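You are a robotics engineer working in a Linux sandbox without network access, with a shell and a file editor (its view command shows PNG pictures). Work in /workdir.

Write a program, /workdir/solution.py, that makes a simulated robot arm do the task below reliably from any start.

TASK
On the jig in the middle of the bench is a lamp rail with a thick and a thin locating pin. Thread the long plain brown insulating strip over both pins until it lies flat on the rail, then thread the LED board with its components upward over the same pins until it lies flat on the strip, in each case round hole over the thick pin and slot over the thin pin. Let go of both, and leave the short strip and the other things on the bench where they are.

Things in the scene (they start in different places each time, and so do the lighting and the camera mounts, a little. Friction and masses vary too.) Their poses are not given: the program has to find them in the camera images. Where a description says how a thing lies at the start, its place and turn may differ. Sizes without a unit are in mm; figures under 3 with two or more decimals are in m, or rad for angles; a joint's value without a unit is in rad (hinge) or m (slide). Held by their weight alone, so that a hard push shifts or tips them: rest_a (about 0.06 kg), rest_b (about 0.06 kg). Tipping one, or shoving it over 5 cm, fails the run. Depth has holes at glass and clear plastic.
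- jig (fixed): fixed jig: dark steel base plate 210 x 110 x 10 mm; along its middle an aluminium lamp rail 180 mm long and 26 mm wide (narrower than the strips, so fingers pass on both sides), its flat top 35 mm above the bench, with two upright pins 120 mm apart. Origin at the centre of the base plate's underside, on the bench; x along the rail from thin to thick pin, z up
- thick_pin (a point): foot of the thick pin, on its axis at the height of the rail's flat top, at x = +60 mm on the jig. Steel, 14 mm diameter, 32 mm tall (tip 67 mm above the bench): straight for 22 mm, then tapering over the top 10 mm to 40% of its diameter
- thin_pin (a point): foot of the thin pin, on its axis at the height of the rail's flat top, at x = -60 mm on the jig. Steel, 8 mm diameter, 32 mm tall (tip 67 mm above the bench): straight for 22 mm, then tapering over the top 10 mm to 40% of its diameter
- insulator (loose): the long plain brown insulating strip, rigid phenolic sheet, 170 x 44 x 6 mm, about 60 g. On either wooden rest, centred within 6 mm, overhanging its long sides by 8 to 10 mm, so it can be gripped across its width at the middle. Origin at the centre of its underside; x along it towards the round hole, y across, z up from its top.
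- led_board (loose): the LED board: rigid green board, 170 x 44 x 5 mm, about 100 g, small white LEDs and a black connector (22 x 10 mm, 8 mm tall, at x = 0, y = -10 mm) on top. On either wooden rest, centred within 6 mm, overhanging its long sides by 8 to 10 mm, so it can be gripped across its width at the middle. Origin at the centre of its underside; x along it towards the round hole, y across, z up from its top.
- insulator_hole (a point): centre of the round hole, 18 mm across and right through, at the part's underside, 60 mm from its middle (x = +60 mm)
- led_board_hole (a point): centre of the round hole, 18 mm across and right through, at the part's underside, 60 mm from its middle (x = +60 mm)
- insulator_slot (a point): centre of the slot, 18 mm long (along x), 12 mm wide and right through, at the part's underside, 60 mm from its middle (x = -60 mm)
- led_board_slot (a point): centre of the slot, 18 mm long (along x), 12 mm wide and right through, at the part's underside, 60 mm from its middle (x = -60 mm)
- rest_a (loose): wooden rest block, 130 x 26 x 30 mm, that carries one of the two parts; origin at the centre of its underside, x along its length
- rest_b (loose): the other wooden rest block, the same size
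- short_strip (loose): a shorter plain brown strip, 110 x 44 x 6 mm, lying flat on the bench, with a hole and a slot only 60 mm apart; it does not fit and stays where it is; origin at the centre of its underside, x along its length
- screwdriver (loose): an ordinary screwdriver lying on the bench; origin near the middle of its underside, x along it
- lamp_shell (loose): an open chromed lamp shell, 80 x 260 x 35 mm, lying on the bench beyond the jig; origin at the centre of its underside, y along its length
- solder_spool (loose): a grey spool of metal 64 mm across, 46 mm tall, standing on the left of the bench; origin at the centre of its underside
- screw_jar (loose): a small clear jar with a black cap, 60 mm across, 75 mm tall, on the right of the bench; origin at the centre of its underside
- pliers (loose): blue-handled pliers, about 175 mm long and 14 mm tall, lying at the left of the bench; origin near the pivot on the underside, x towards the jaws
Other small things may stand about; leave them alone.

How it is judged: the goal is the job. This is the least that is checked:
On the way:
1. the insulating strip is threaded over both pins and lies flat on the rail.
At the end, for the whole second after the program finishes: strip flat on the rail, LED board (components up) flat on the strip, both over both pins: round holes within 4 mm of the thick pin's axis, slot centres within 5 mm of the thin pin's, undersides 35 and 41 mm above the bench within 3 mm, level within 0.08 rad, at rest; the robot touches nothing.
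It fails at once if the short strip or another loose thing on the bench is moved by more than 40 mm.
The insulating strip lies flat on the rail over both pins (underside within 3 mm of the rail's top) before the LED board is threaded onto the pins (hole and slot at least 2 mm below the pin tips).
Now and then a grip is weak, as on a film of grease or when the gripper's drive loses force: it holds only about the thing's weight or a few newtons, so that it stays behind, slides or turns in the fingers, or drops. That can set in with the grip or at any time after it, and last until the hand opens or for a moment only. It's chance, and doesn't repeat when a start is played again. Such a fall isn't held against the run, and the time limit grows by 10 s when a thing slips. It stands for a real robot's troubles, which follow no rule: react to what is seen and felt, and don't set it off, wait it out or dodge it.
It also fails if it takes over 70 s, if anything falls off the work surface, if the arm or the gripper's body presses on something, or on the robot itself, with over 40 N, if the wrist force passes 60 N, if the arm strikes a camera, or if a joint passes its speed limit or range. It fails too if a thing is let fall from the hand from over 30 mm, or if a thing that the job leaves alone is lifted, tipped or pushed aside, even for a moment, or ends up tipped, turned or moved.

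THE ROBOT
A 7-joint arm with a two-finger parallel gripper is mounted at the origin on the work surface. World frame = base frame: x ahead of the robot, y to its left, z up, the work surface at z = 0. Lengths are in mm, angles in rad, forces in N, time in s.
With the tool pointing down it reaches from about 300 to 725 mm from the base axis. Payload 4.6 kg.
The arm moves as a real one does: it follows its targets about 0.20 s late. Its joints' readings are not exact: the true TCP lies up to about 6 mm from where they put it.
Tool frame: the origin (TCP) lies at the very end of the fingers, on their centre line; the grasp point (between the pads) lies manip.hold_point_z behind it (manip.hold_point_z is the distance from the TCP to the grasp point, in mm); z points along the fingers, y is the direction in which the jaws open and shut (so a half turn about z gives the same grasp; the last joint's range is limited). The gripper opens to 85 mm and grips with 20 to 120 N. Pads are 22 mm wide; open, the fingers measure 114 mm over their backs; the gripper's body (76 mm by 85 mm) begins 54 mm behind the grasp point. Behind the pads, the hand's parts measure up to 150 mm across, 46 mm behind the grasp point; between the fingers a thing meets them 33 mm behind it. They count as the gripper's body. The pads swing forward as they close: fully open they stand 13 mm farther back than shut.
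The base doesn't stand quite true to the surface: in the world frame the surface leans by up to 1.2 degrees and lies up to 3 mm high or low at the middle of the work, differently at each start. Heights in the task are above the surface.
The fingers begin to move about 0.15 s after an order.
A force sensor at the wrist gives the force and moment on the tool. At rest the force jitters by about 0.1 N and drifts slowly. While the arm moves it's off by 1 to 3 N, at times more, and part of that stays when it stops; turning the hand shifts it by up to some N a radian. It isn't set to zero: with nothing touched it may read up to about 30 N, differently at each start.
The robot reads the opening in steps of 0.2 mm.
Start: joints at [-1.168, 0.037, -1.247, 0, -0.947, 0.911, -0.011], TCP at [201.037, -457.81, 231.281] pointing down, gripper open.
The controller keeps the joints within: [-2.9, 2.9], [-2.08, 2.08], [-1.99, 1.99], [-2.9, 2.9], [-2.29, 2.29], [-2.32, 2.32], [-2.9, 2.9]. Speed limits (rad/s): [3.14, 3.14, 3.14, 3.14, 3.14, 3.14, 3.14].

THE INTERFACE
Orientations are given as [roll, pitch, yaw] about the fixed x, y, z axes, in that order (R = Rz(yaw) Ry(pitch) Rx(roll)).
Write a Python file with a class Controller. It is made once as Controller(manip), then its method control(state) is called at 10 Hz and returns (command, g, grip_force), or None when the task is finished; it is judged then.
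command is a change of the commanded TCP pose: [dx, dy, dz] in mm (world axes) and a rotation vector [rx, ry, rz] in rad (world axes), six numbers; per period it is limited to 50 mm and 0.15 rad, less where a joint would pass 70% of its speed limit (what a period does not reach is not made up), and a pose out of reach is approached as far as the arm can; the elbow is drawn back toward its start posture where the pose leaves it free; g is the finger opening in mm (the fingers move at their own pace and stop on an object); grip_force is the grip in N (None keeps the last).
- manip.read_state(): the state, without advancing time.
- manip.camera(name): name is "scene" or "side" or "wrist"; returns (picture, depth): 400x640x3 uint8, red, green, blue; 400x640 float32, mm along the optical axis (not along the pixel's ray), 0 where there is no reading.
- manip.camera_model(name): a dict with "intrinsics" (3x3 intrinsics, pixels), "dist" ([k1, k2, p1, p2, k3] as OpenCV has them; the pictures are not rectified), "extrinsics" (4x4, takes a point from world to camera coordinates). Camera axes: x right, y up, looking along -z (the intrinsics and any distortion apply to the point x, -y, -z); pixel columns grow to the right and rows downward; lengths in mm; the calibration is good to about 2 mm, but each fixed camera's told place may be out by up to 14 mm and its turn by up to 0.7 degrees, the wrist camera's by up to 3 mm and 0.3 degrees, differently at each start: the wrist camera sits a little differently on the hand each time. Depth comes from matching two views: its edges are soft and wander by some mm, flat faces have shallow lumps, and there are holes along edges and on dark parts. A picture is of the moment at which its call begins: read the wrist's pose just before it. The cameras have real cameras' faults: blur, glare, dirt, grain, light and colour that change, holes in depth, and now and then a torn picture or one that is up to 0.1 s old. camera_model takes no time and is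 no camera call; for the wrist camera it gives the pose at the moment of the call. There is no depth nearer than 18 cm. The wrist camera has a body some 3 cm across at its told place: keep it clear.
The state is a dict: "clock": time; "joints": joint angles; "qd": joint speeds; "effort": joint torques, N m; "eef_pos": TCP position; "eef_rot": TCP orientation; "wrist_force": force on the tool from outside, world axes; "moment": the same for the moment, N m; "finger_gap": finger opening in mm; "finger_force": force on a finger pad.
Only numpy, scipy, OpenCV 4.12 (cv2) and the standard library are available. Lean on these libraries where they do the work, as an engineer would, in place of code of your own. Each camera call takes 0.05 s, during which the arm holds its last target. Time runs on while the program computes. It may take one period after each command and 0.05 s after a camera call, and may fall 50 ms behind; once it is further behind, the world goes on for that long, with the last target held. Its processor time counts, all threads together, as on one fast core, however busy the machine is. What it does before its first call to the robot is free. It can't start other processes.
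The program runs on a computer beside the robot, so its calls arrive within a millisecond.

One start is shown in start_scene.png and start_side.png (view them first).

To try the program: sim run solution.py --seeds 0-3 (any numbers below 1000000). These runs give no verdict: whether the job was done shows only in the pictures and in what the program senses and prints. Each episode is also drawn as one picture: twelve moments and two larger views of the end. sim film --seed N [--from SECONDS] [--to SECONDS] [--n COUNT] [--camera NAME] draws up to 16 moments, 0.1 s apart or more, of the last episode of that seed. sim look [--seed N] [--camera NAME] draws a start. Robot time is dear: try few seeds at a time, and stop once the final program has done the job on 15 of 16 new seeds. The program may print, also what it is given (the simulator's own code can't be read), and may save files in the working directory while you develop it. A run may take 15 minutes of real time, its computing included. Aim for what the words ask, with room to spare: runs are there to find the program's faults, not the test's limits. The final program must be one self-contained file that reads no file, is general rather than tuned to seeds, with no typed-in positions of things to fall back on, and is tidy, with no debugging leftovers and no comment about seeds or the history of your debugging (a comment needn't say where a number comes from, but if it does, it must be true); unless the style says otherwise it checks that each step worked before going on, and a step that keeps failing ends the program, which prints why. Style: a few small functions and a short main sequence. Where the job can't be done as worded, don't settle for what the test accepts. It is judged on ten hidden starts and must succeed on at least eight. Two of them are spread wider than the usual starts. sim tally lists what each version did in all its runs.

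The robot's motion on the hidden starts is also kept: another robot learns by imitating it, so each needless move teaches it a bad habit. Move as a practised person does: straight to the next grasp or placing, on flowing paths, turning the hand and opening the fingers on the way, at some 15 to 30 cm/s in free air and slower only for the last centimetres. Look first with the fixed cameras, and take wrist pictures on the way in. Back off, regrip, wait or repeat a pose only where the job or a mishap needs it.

View /workdir/start_scene.png

View /workdir/start_side.png

```bash
cd /workdir; ls -la; sim --help; sim run --help; sim look --help; sim film --help; nproc; python3 -c "import matplotlib; print(1)"
```

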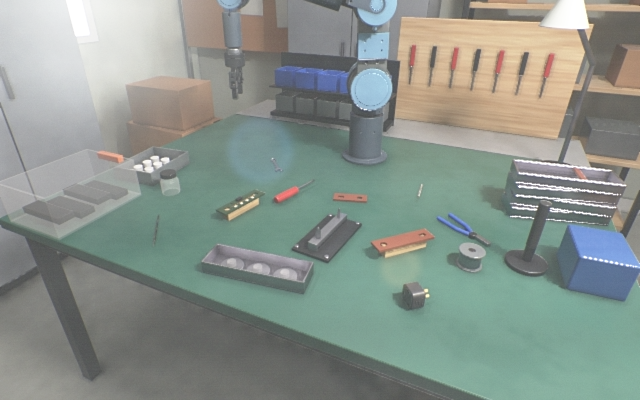

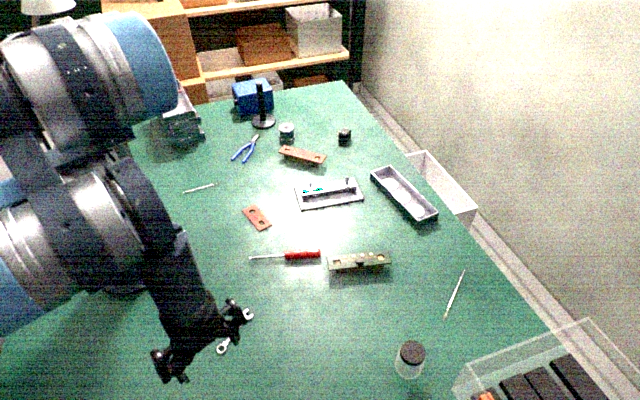

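```text
total 856
drwxr-xr-x  3 agent agent   4096 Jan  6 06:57 .
drwxr-xr-x 23 root  root    4096 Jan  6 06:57 ..
drwxr-xr-x  2 agent agent   4096 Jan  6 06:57 pics
-rw-r--r--  1 agent agent 323909 Jan  1  1970 start_scene.png
-rw-r--r--  1 agent agent 534269 Jan  1  1970 start_side.png
usage: sim [-h] {run,look,film,tally} ...

positional arguments:
  {run,look,film,tally}

options:
  -h, --help            show this help message and exit
usage: sim run [-h] [--seeds SEEDS] [--film] program

positional arguments:
  program

options:
  -h, --help     show this help message and exit
  --seeds SEEDS
  --film
usage: sim look [-h] [--seed SEED] [--camera CAMERA]

options:
  -h, --help       show this help message and exit
  --seed SEED
  --camera CAMERA
usage: sim film [-h] [--seed SEED] [--from START] [--to STOP] [--n N]
                [--camera CAMERA]

options:
  -h, --help       show this help message and exit
  --seed SEED
  --from START
  --to STOP
  --n N
  --camera CAMERA
4
Traceback (most recent call last):
  File "<string>", line 1, in <module>
    import matplotlib; print(1)
    ^^^^^^^^^^^^^^^^^
ModuleNotFoundError: No module named 'matplotlib'
```

```bash
cd /workdir; mkdir -p dev; cat > dev/cap.py <<'E'
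import numpy as np, pickle, time, os
class Controller:
    def __init__(s, m):
        s.m=m
    def control(s, st):
        d={'st':st}
        for n in ['scene','side','wrist']:
            d[n]=[(s.m.camera_model(n),)+tuple(s.m.camera(n)) for _ in range(2)]
        print(st, s.m.hold_point_z, [a for a in dir(s.m) if not a.startswith('_')])
        for n in ['scene','side','wrist']: print(n,d[n][0][0])
        k=len([f for f in os.listdir('dev') if f.startswith('cap_')])
        pickle.dump(d,open('dev/cap_%d.pkl'%k,'wb'))
        return None
E
sim run dev/cap.py --seeds 0-0; ls dev pics
```

```text
seed 0: ran (1.6 s)
  peaks (forces smoothed over 0.04 s; joint_speed as a share of its limit): {'wrist_N': 0.03, 'joint_speed': 0.0}
  printed:
    {'clock': 0.0, 'joints': array([-1.16831056e+00,  3.71280151e-02, -1.24701532e+00,  6.36538040e-05,
           -9.47194177e-01,  9.10667677e-01, -1.12765695e-02]), 'qd': array([-0.00355892, -0.00229768, -0.00216952, -0.00028994,  0.0020713 ,
            0.0059159 ,  0.00042466]), 'effort': array([-3.28003708e-01, -5.46377860e+01,  5.25774333e+01, -3.00509687e+00,
            5.43642871e+00, -5.30424275e-02,  6.40076146e-02]), 'eef_pos': array([ 201.01130785, -457.68654137,  231.138528  ]), 'eef_rot': array([-3.14152696e+00,  4.11819487e-04, -1.15704987e+00]), 'wrist_force': array([  7.85459641,  15.39814538, -25.81113266]), 'moment': array([ 0.49507129, -0.01816946,  0.13787743]), 'finger_force': 0.0, 'finger_gap': 85.412} 18.700000000000003 ['Unreachable', 'camera', 'camera_model', 'hold_point_z', 'read_state']
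    scene {'intrinsics': array([[393.66,   0.  , 311.07],
           [  0.  , 392.64, 201.75],
           [  0.  ,   0.  ,   1.  ]]), 'dist': array([-0.05142,  0.05377, -0.00019,  0.00067, -0.01749]), 'extrinsics': array([[-4.06237901e-01,  9.13443653e-01,  2.43199723e-02,
             1.94710949e+02],
           [-4.68026431e-01, -2.30857896e-01,  8.53027486e-01,
             2.08144200e+02],
           [ 7.84807000e-01,  3.35149706e-01,  5.21298999e-01,
            -1.61456453e+03],
           [ 0.00000000e+00,  0.00000000e+00,  0.00000000e+00,
             1.00000000e+00]])}
    side {'intrinsics': array([[391.81,   0.  , 319.48],
           [  0.  , 391.29, 198.18],
           [  0.  ,   0.  ,   1.  ]]), 'dist': array([-0.05131,  0.06301, -0.00028,  0.00131, -0.0217 ]), 'extrinsics': array([[ 9.54644630e-01, -2.97714573e-01, -4.43426931e-03,
            -5.20925323e+02],
           [ 2.04934779e-01,  6.46189555e-01,  7.35146785e-01,
            -1.55576622e+02],
           [-2.15998533e-01, -7.02712667e-01,  6.77893459e-01,
            -1.04847211e+03],
           [ 0.00000000e+00,  0.00000000e+00,  0.00000000e+00,
             1.00000000e+00]])}
    wrist {'intrinsics': array([[388.8 ,   0.  , 320.45],
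           [  0.  , 388.44, 201.48],
           [  0.  ,   0.  ,   1.  ]]), 'dist': array([-0.05332,  0.06138, -0.0001 ,  0.00027, -0.02009]), 'extrinsics': array([[-9.14951907e-01, -4.03561713e-01, -9.74948736e-04,
            -1.12508086e+01],
           [ 3.84141059e-01, -8.70176038e-01, -3.08592465e-01,
            -4.35729453e+02],
           [ 1.23687727e-01, -2.82721783e-01,  9.51193850e-01,
            -5.35063453e+02],
           [ 0.00000000e+00,  0.00000000e+00,  0.00000000e+00,
             1.00000000e+00]])}
1 run
dev:
cap.py
cap_0.pkl

pics:
```

```bash
cd /workdir; sed -i '/print(/d' dev/cap.py; sim run dev/cap.py --seeds 1-7 | tail -3; cat > dev/v.py <<'E'
import pickle,numpy as np,cv2
from scipy.spatial.transform import Rotation as R
np.set_printoptions(precision=3,suppress=True)
rows=[]
for k in range(8):
    d=pickle.load(open(f'dev/cap_{k}.pkl','rb'))
    rows.append(np.hstack([d[n][0][1][...,::-1] for n in ['scene','side','wrist']]))
    T=np.eye(4);T[:3,:3]=R.from_euler('xyz',d['st']['eef_rot']).as_matrix();T[:3,3]=d['st']['eef_pos']
    print([np.linalg.inv(d[n][0][0]['extrinsics'])[:3,3] for n in ['scene','side']])
    if k<2: print(np.linalg.inv(T)@np.linalg.inv(d['wrist'][0][0]['extrinsics']))
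cv2.imwrite('dev/a.png',np.vstack(rows[:4]));cv2.imwrite('dev/b.png',np.vstack(rows[4:]))
E
python3 dev/v.py
```

View /workdir/dev/a.png

View /workdir/dev/b.png

```text
seed 7: ran (1.6 s)
  peaks (forces smoothed over 0.04 s; joint_speed as a share of its limit): {'wrist_N': 0.03, 'joint_speed': 0.0}
7 run
[array([1443.637,  411.315,  659.383]), array([ 302.713, -791.33 ,  822.814])]
[[   0.002    0.951    0.308   79.657]
 [   1.      -0.002    0.      10.685]
 [   0.001    0.308   -0.951 -143.37 ]
 [   0.       0.       0.       1.   ]]
[array([1449.247,  413.912,  650.347]), array([ 265.374, -755.36 ,  821.323])]
[[   0.002    0.951    0.308   79.647]
 [   1.      -0.002    0.      10.698]
 [   0.001    0.308   -0.951 -143.276]
 [   0.       0.       0.       1.   ]]
[array([1457.312,  423.829,  637.833]), array([ 298.099, -772.253,  856.741])]
[array([1465.253,  442.411,  629.926]), array([ 326.958, -796.256,  868.469])]
[array([1459.994,  397.956,  592.47 ]), array([ 315.906, -767.355,  850.079])]
[array([1453.895,  399.779,  642.104]), array([ 280.103, -786.168,  839.43 ])]
[array([1456.36 ,  415.613,  635.33 ]), array([ 311.466, -775.525,  851.873])]
[array([1427.787,  399.745,  625.685]), array([ 274.829, -795.06 ,  839.468])]
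```

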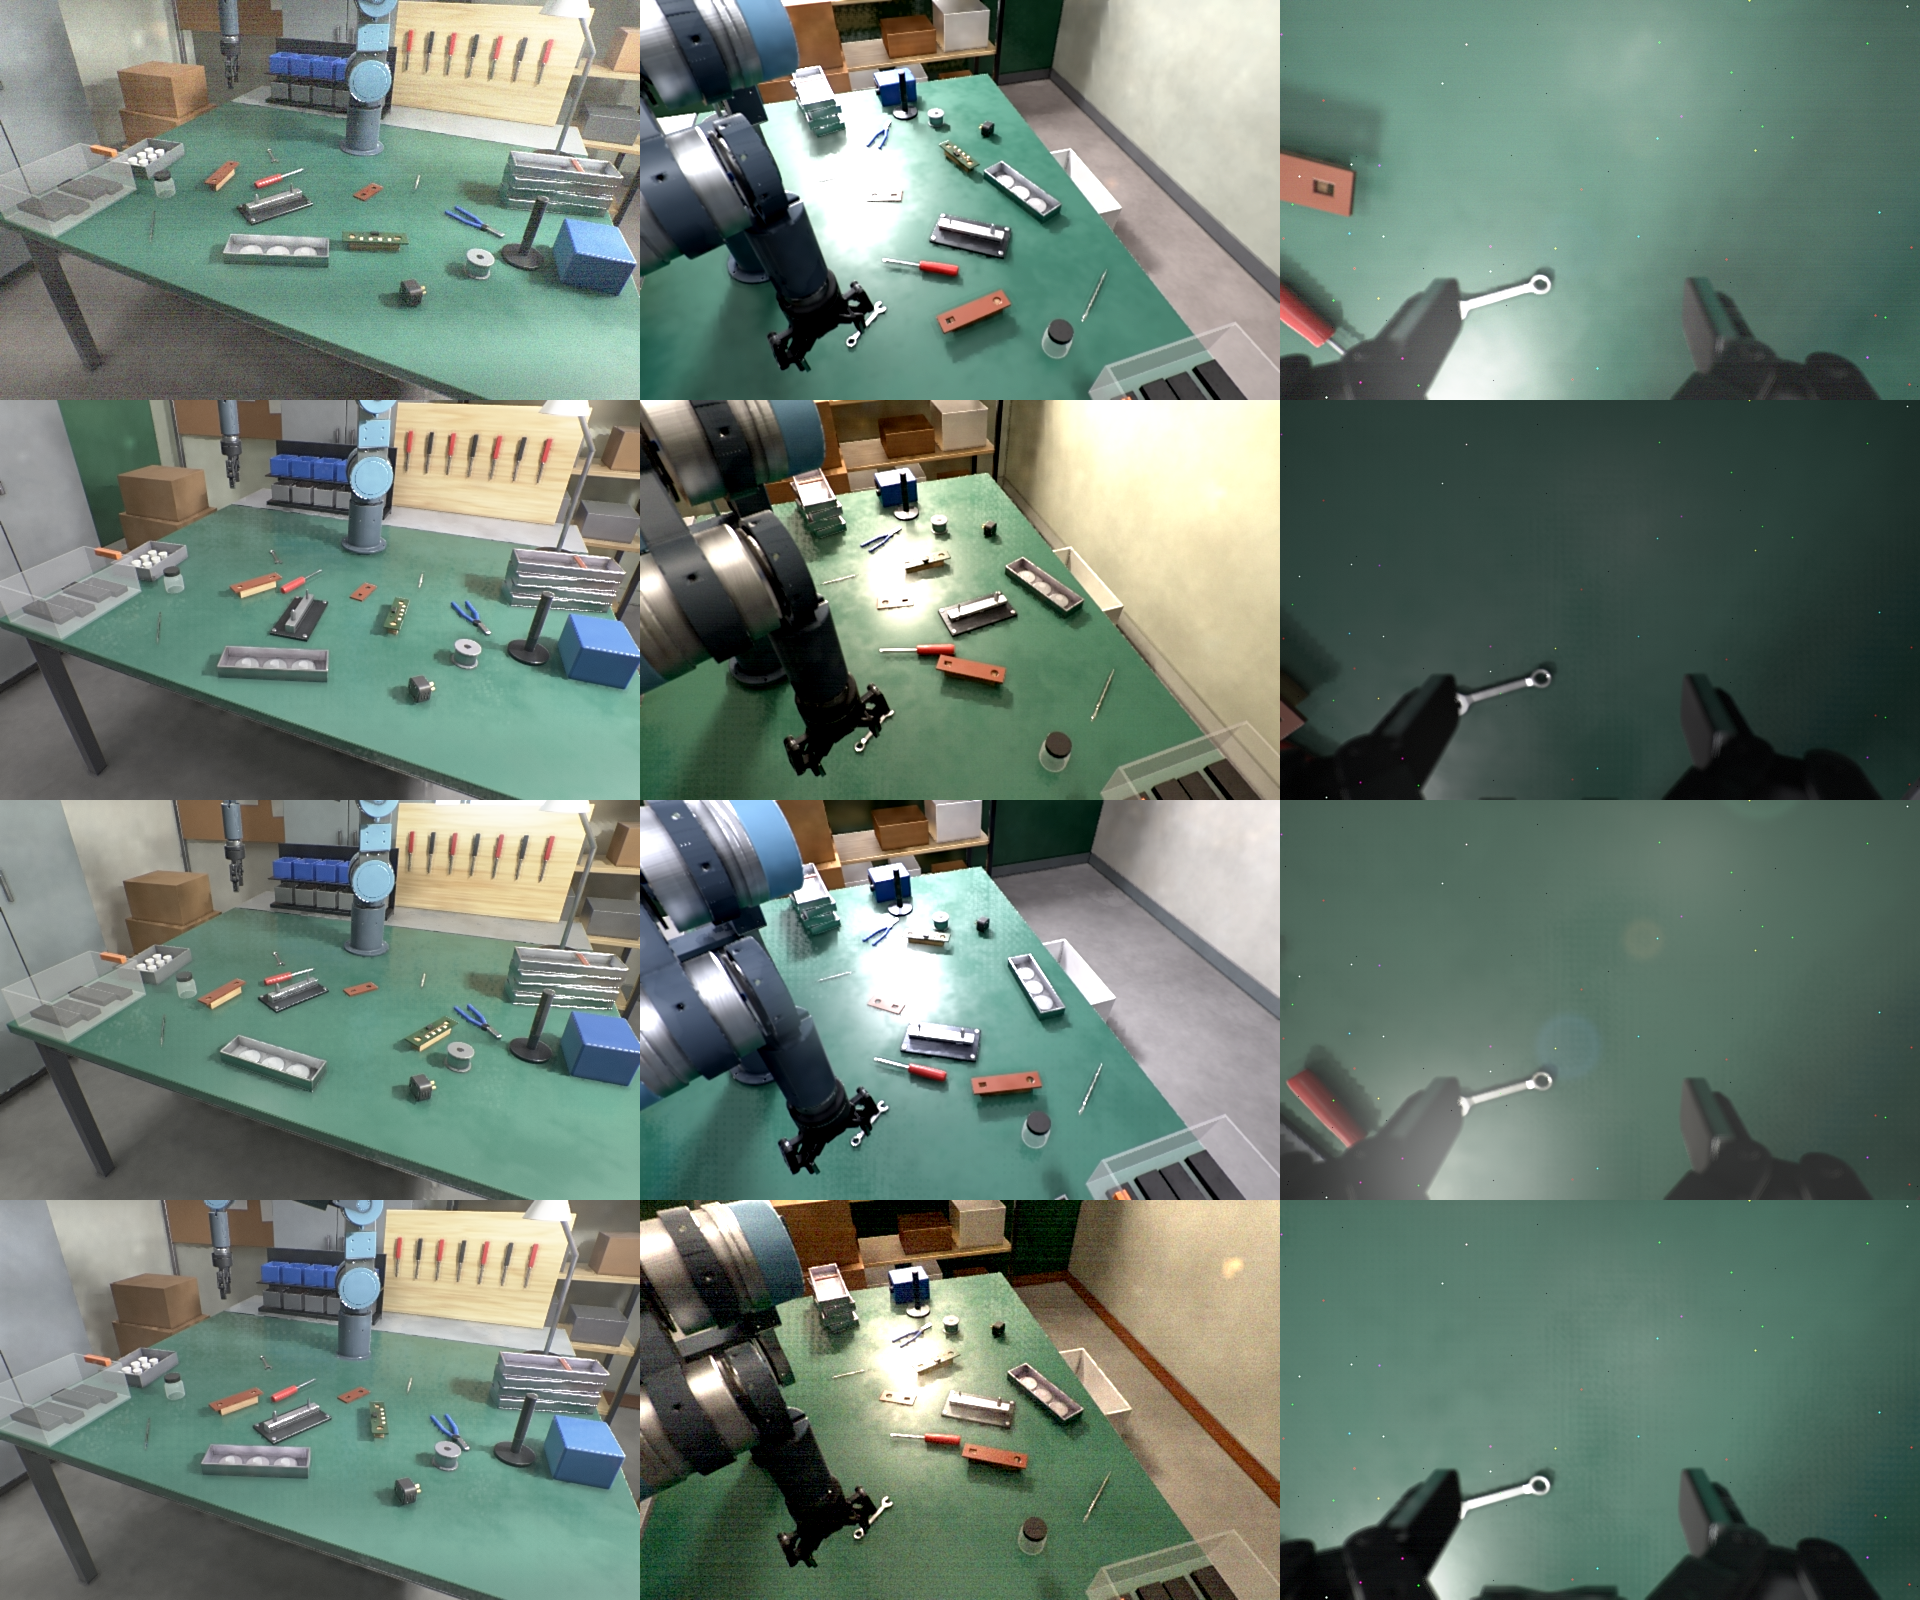

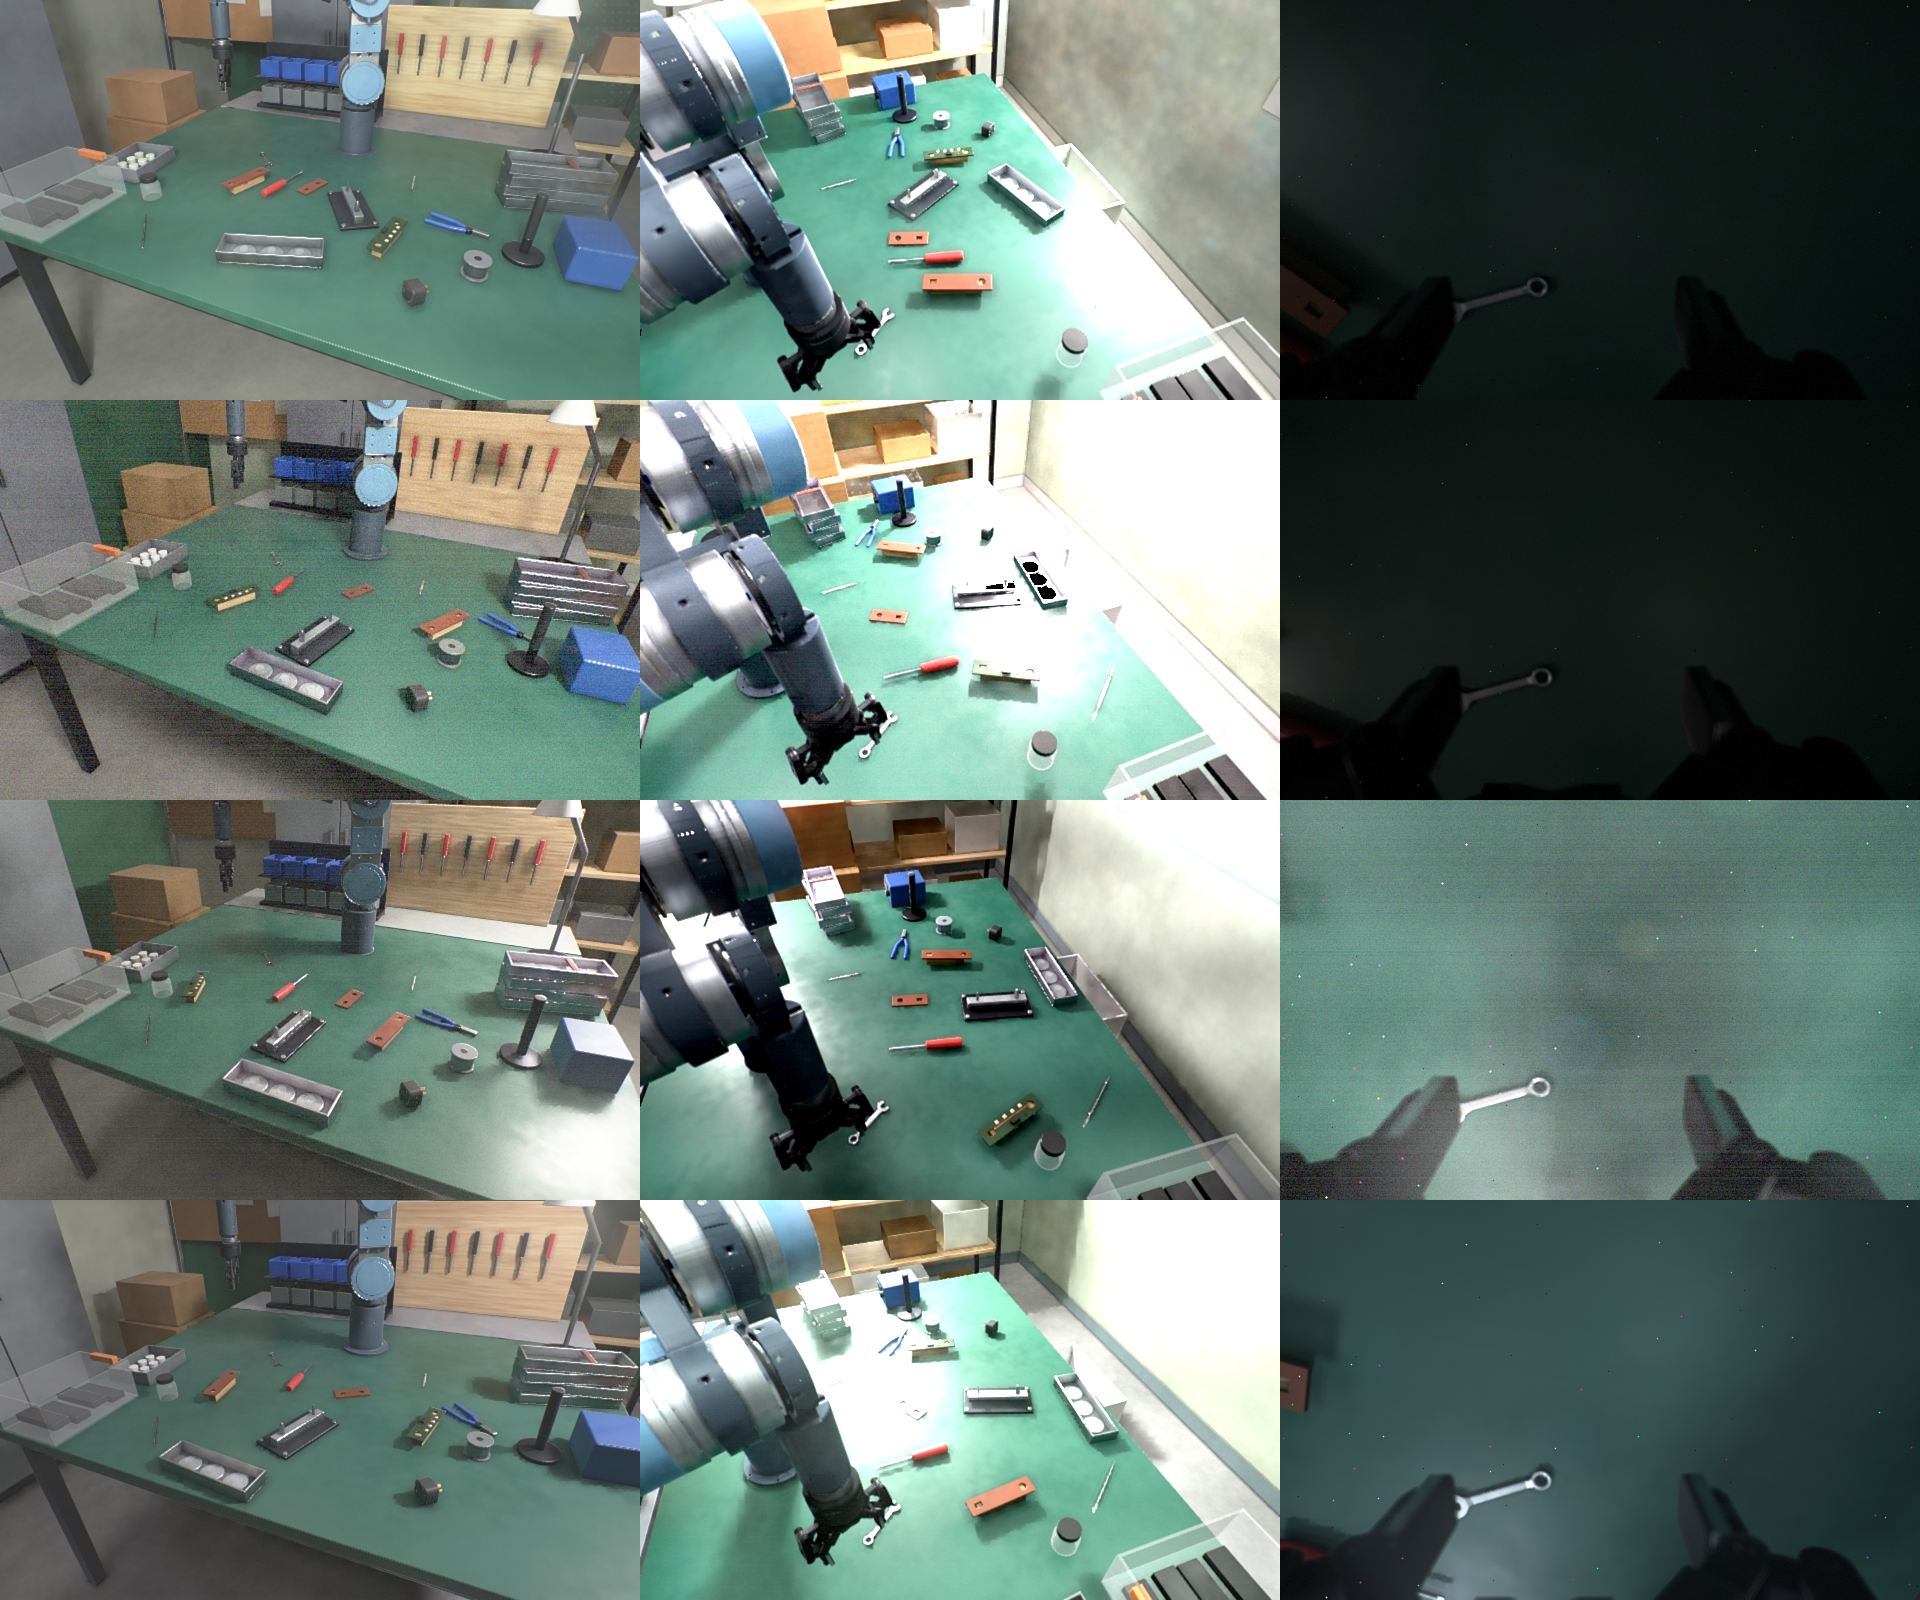

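```bash
cd /workdir; cat > dev/lib.py <<'E'
import pickle,numpy as np,cv2
from scipy.spatial.transform import Rotation as R
np.set_printoptions(precision=3,suppress=True,linewidth=160)
def cloud(m,dep):
    u,v=np.meshgrid(np.arange(640.),np.arange(400.))
    n=cv2.undistortPoints(np.stack([u,v],-1).reshape(-1,1,2),m['intrinsics'],m['dist']).reshape(400,640,2)
    P=np.stack([n[...,0]*dep,-n[...,1]*dep,-dep],-1)
    T=np.linalg.inv(m['extrinsics'])
    return P@T[:3,:3].T+T[:3,3]
def project(m,P):
    E=m['extrinsics'];c=P@E[:3,:3].T+E[:3,3]
    x=c[...,0]/-c[...,2];y=c[...,1]/c[...,2]
    k1,k2,p1,p2,k3=m['dist'];r=x*x+y*y;f=1+r*(k1+r*(k2+r*k3));K=m['intrinsics']
    return np.stack([K[0,0]*(x*f+2*p1*x*y+p2*(r+2*x*x))+K[0,2],K[1,1]*(y*f+p1*(r+2*y*y)+2*p2*x*y)+K[1,2]],-1)
E
cat > dev/v2.py <<'E'
from lib import *
rows=[]
for k in [0,1,5,7]:
    d=pickle.load(open(f'cap_{k}.pkl','rb'));row=[]
    for n in ['scene','side']:
        m,im,dep=d[n][0];P=cloud(m,dep)
        ok=(dep>0)&(P[...,0]>200)&(P[...,0]<900)&(abs(P[...,1])<500)
        Q=P[ok];s=abs(Q[:,2])<30
        for t in [15,8,4,3]:
            A=np.c_[Q[:,:2],np.ones(len(Q))];c=np.linalg.lstsq(A[s],Q[s,2],rcond=None)[0];h=Q[:,2]-A@c;s=abs(h)<t
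        print(k,n,c*[57,57,1],c@[550,0,1],h[abs(h)<10].std())
        H=np.zeros((700,1000,3),np.uint8)
        col=cv2.applyColorMap(np.clip((h+10)*3,0,255).astype(np.uint8)[:,None],cv2.COLORMAP_TURBO)[:,0]
        for i in np.argsort(h): cv2.circle(H,(int(Q[i,1]+500),int(Q[i,0]-200)),2,col[i].tolist(),-1)
        row.append(cv2.resize(H,None,fx=.7,fy=.7,interpolation=cv2.INTER_AREA))
    rows.append(np.hstack(row))
cv2.imwrite('a.png',np.vstack(rows))
E
cd dev; python3 v2.py
```

View /workdir/dev/a.png

```text
0 scene [-0.591  1.122 20.326] 14.619723288358976 3.0559789641686272
0 side [-0.625  0.992  1.844] -4.190083550997425 3.0334965799338662
1 scene [  1.295   0.088 -18.841] -6.343923820742342 3.1038352166429224
1 side [  1.228  -0.276 -22.588] -10.736611487369764 2.989821536583309
5 scene [-0.278  0.614  9.979] 7.30027066373193 3.2559828710963643
5 side [0.073 1.388 8.908] 9.615455157602751 3.014037805498831
7 scene [0.124 1.099 1.99 ] 3.1852855702448455 2.957914692449534
7 side [ 0.456  1.    -3.228] 1.171099864805195 3.126614899840067
```

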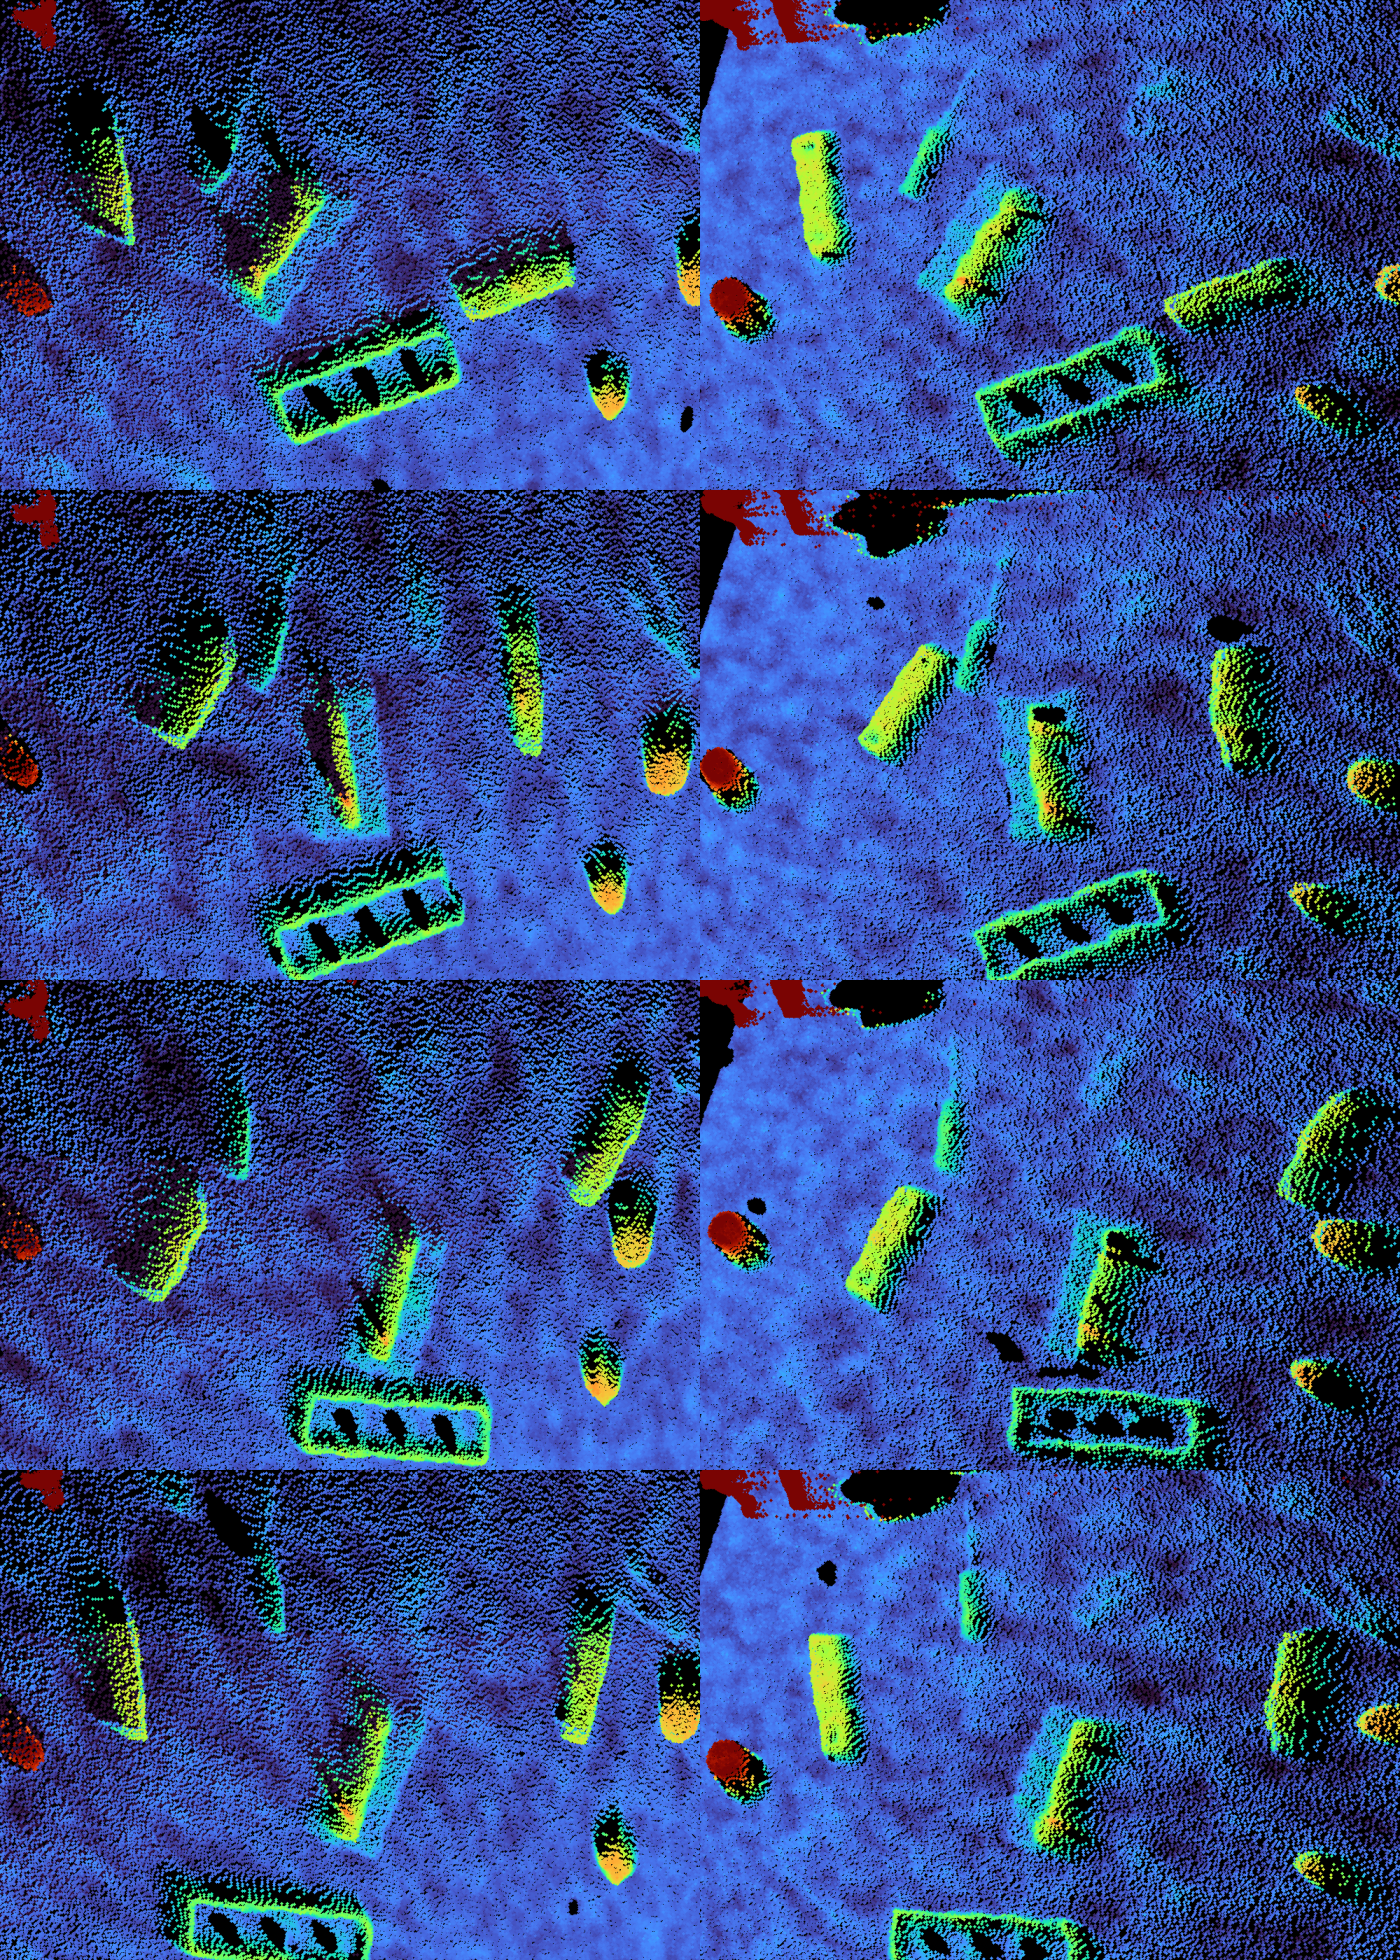

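```bash
cd /workdir/dev; cat > coarse.py <<'E'
from lib import *
import time
from scipy import ndimage
CELL=4.0
X0,Y0,NX,NY=200.,-560.,170,280
def fit_plane(Q):
    A=np.c_[Q[:,:2],np.ones(len(Q))];s=abs(Q[:,2]-np.median(Q[:,2]))<25
    for t in (12,6,4):
        c=np.linalg.lstsq(A[s],Q[s,2],rcond=None)[0];s=abs(Q[:,2]-A@c)<t
    return c
GX,GY=np.meshgrid(X0+CELL*np.arange(NX),Y0+CELL*np.arange(NY),indexing='ij')
def layers(m,im,dep):
    P=cloud(m,dep);ok=(dep>0)&(P[...,0]>250)&(P[...,0]<850)&(abs(P[...,1])<500)
    c=fit_plane(P[ok][::7]);H=P[...,2]-P[...,:2]@c[:2]-c[2];H[dep<=0]=np.nan
    uv=project(m,np.stack([GX,GY,GX*c[0]+GY*c[1]+c[2]+35],-1)).astype(np.float32)
    return cv2.remap(H.astype(np.float32),uv,None,cv2.INTER_NEAREST,borderValue=np.nan),cv2.remap(im,uv,None,cv2.INTER_LINEAR),c
if __name__=='__main__':
  rows=[]
  for k in range(8):
    d=pickle.load(open(f'cap_{k}.pkl','rb'));row=[]
    for n in ['scene','side']:
        H,C,c=layers(*d[n][0])
        row+=[cv2.applyColorMap(np.clip((np.nan_to_num(H,nan=-10)+10)*3,0,255).astype(np.uint8),cv2.COLORMAP_TURBO),C[...,::-1]]
    rows.append(np.hstack(row))
  cv2.imwrite('a.png',cv2.resize(np.vstack(rows),None,fx=1.5,fy=1.5))
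E
python3 coarse.py
```

View /workdir/dev/a.png

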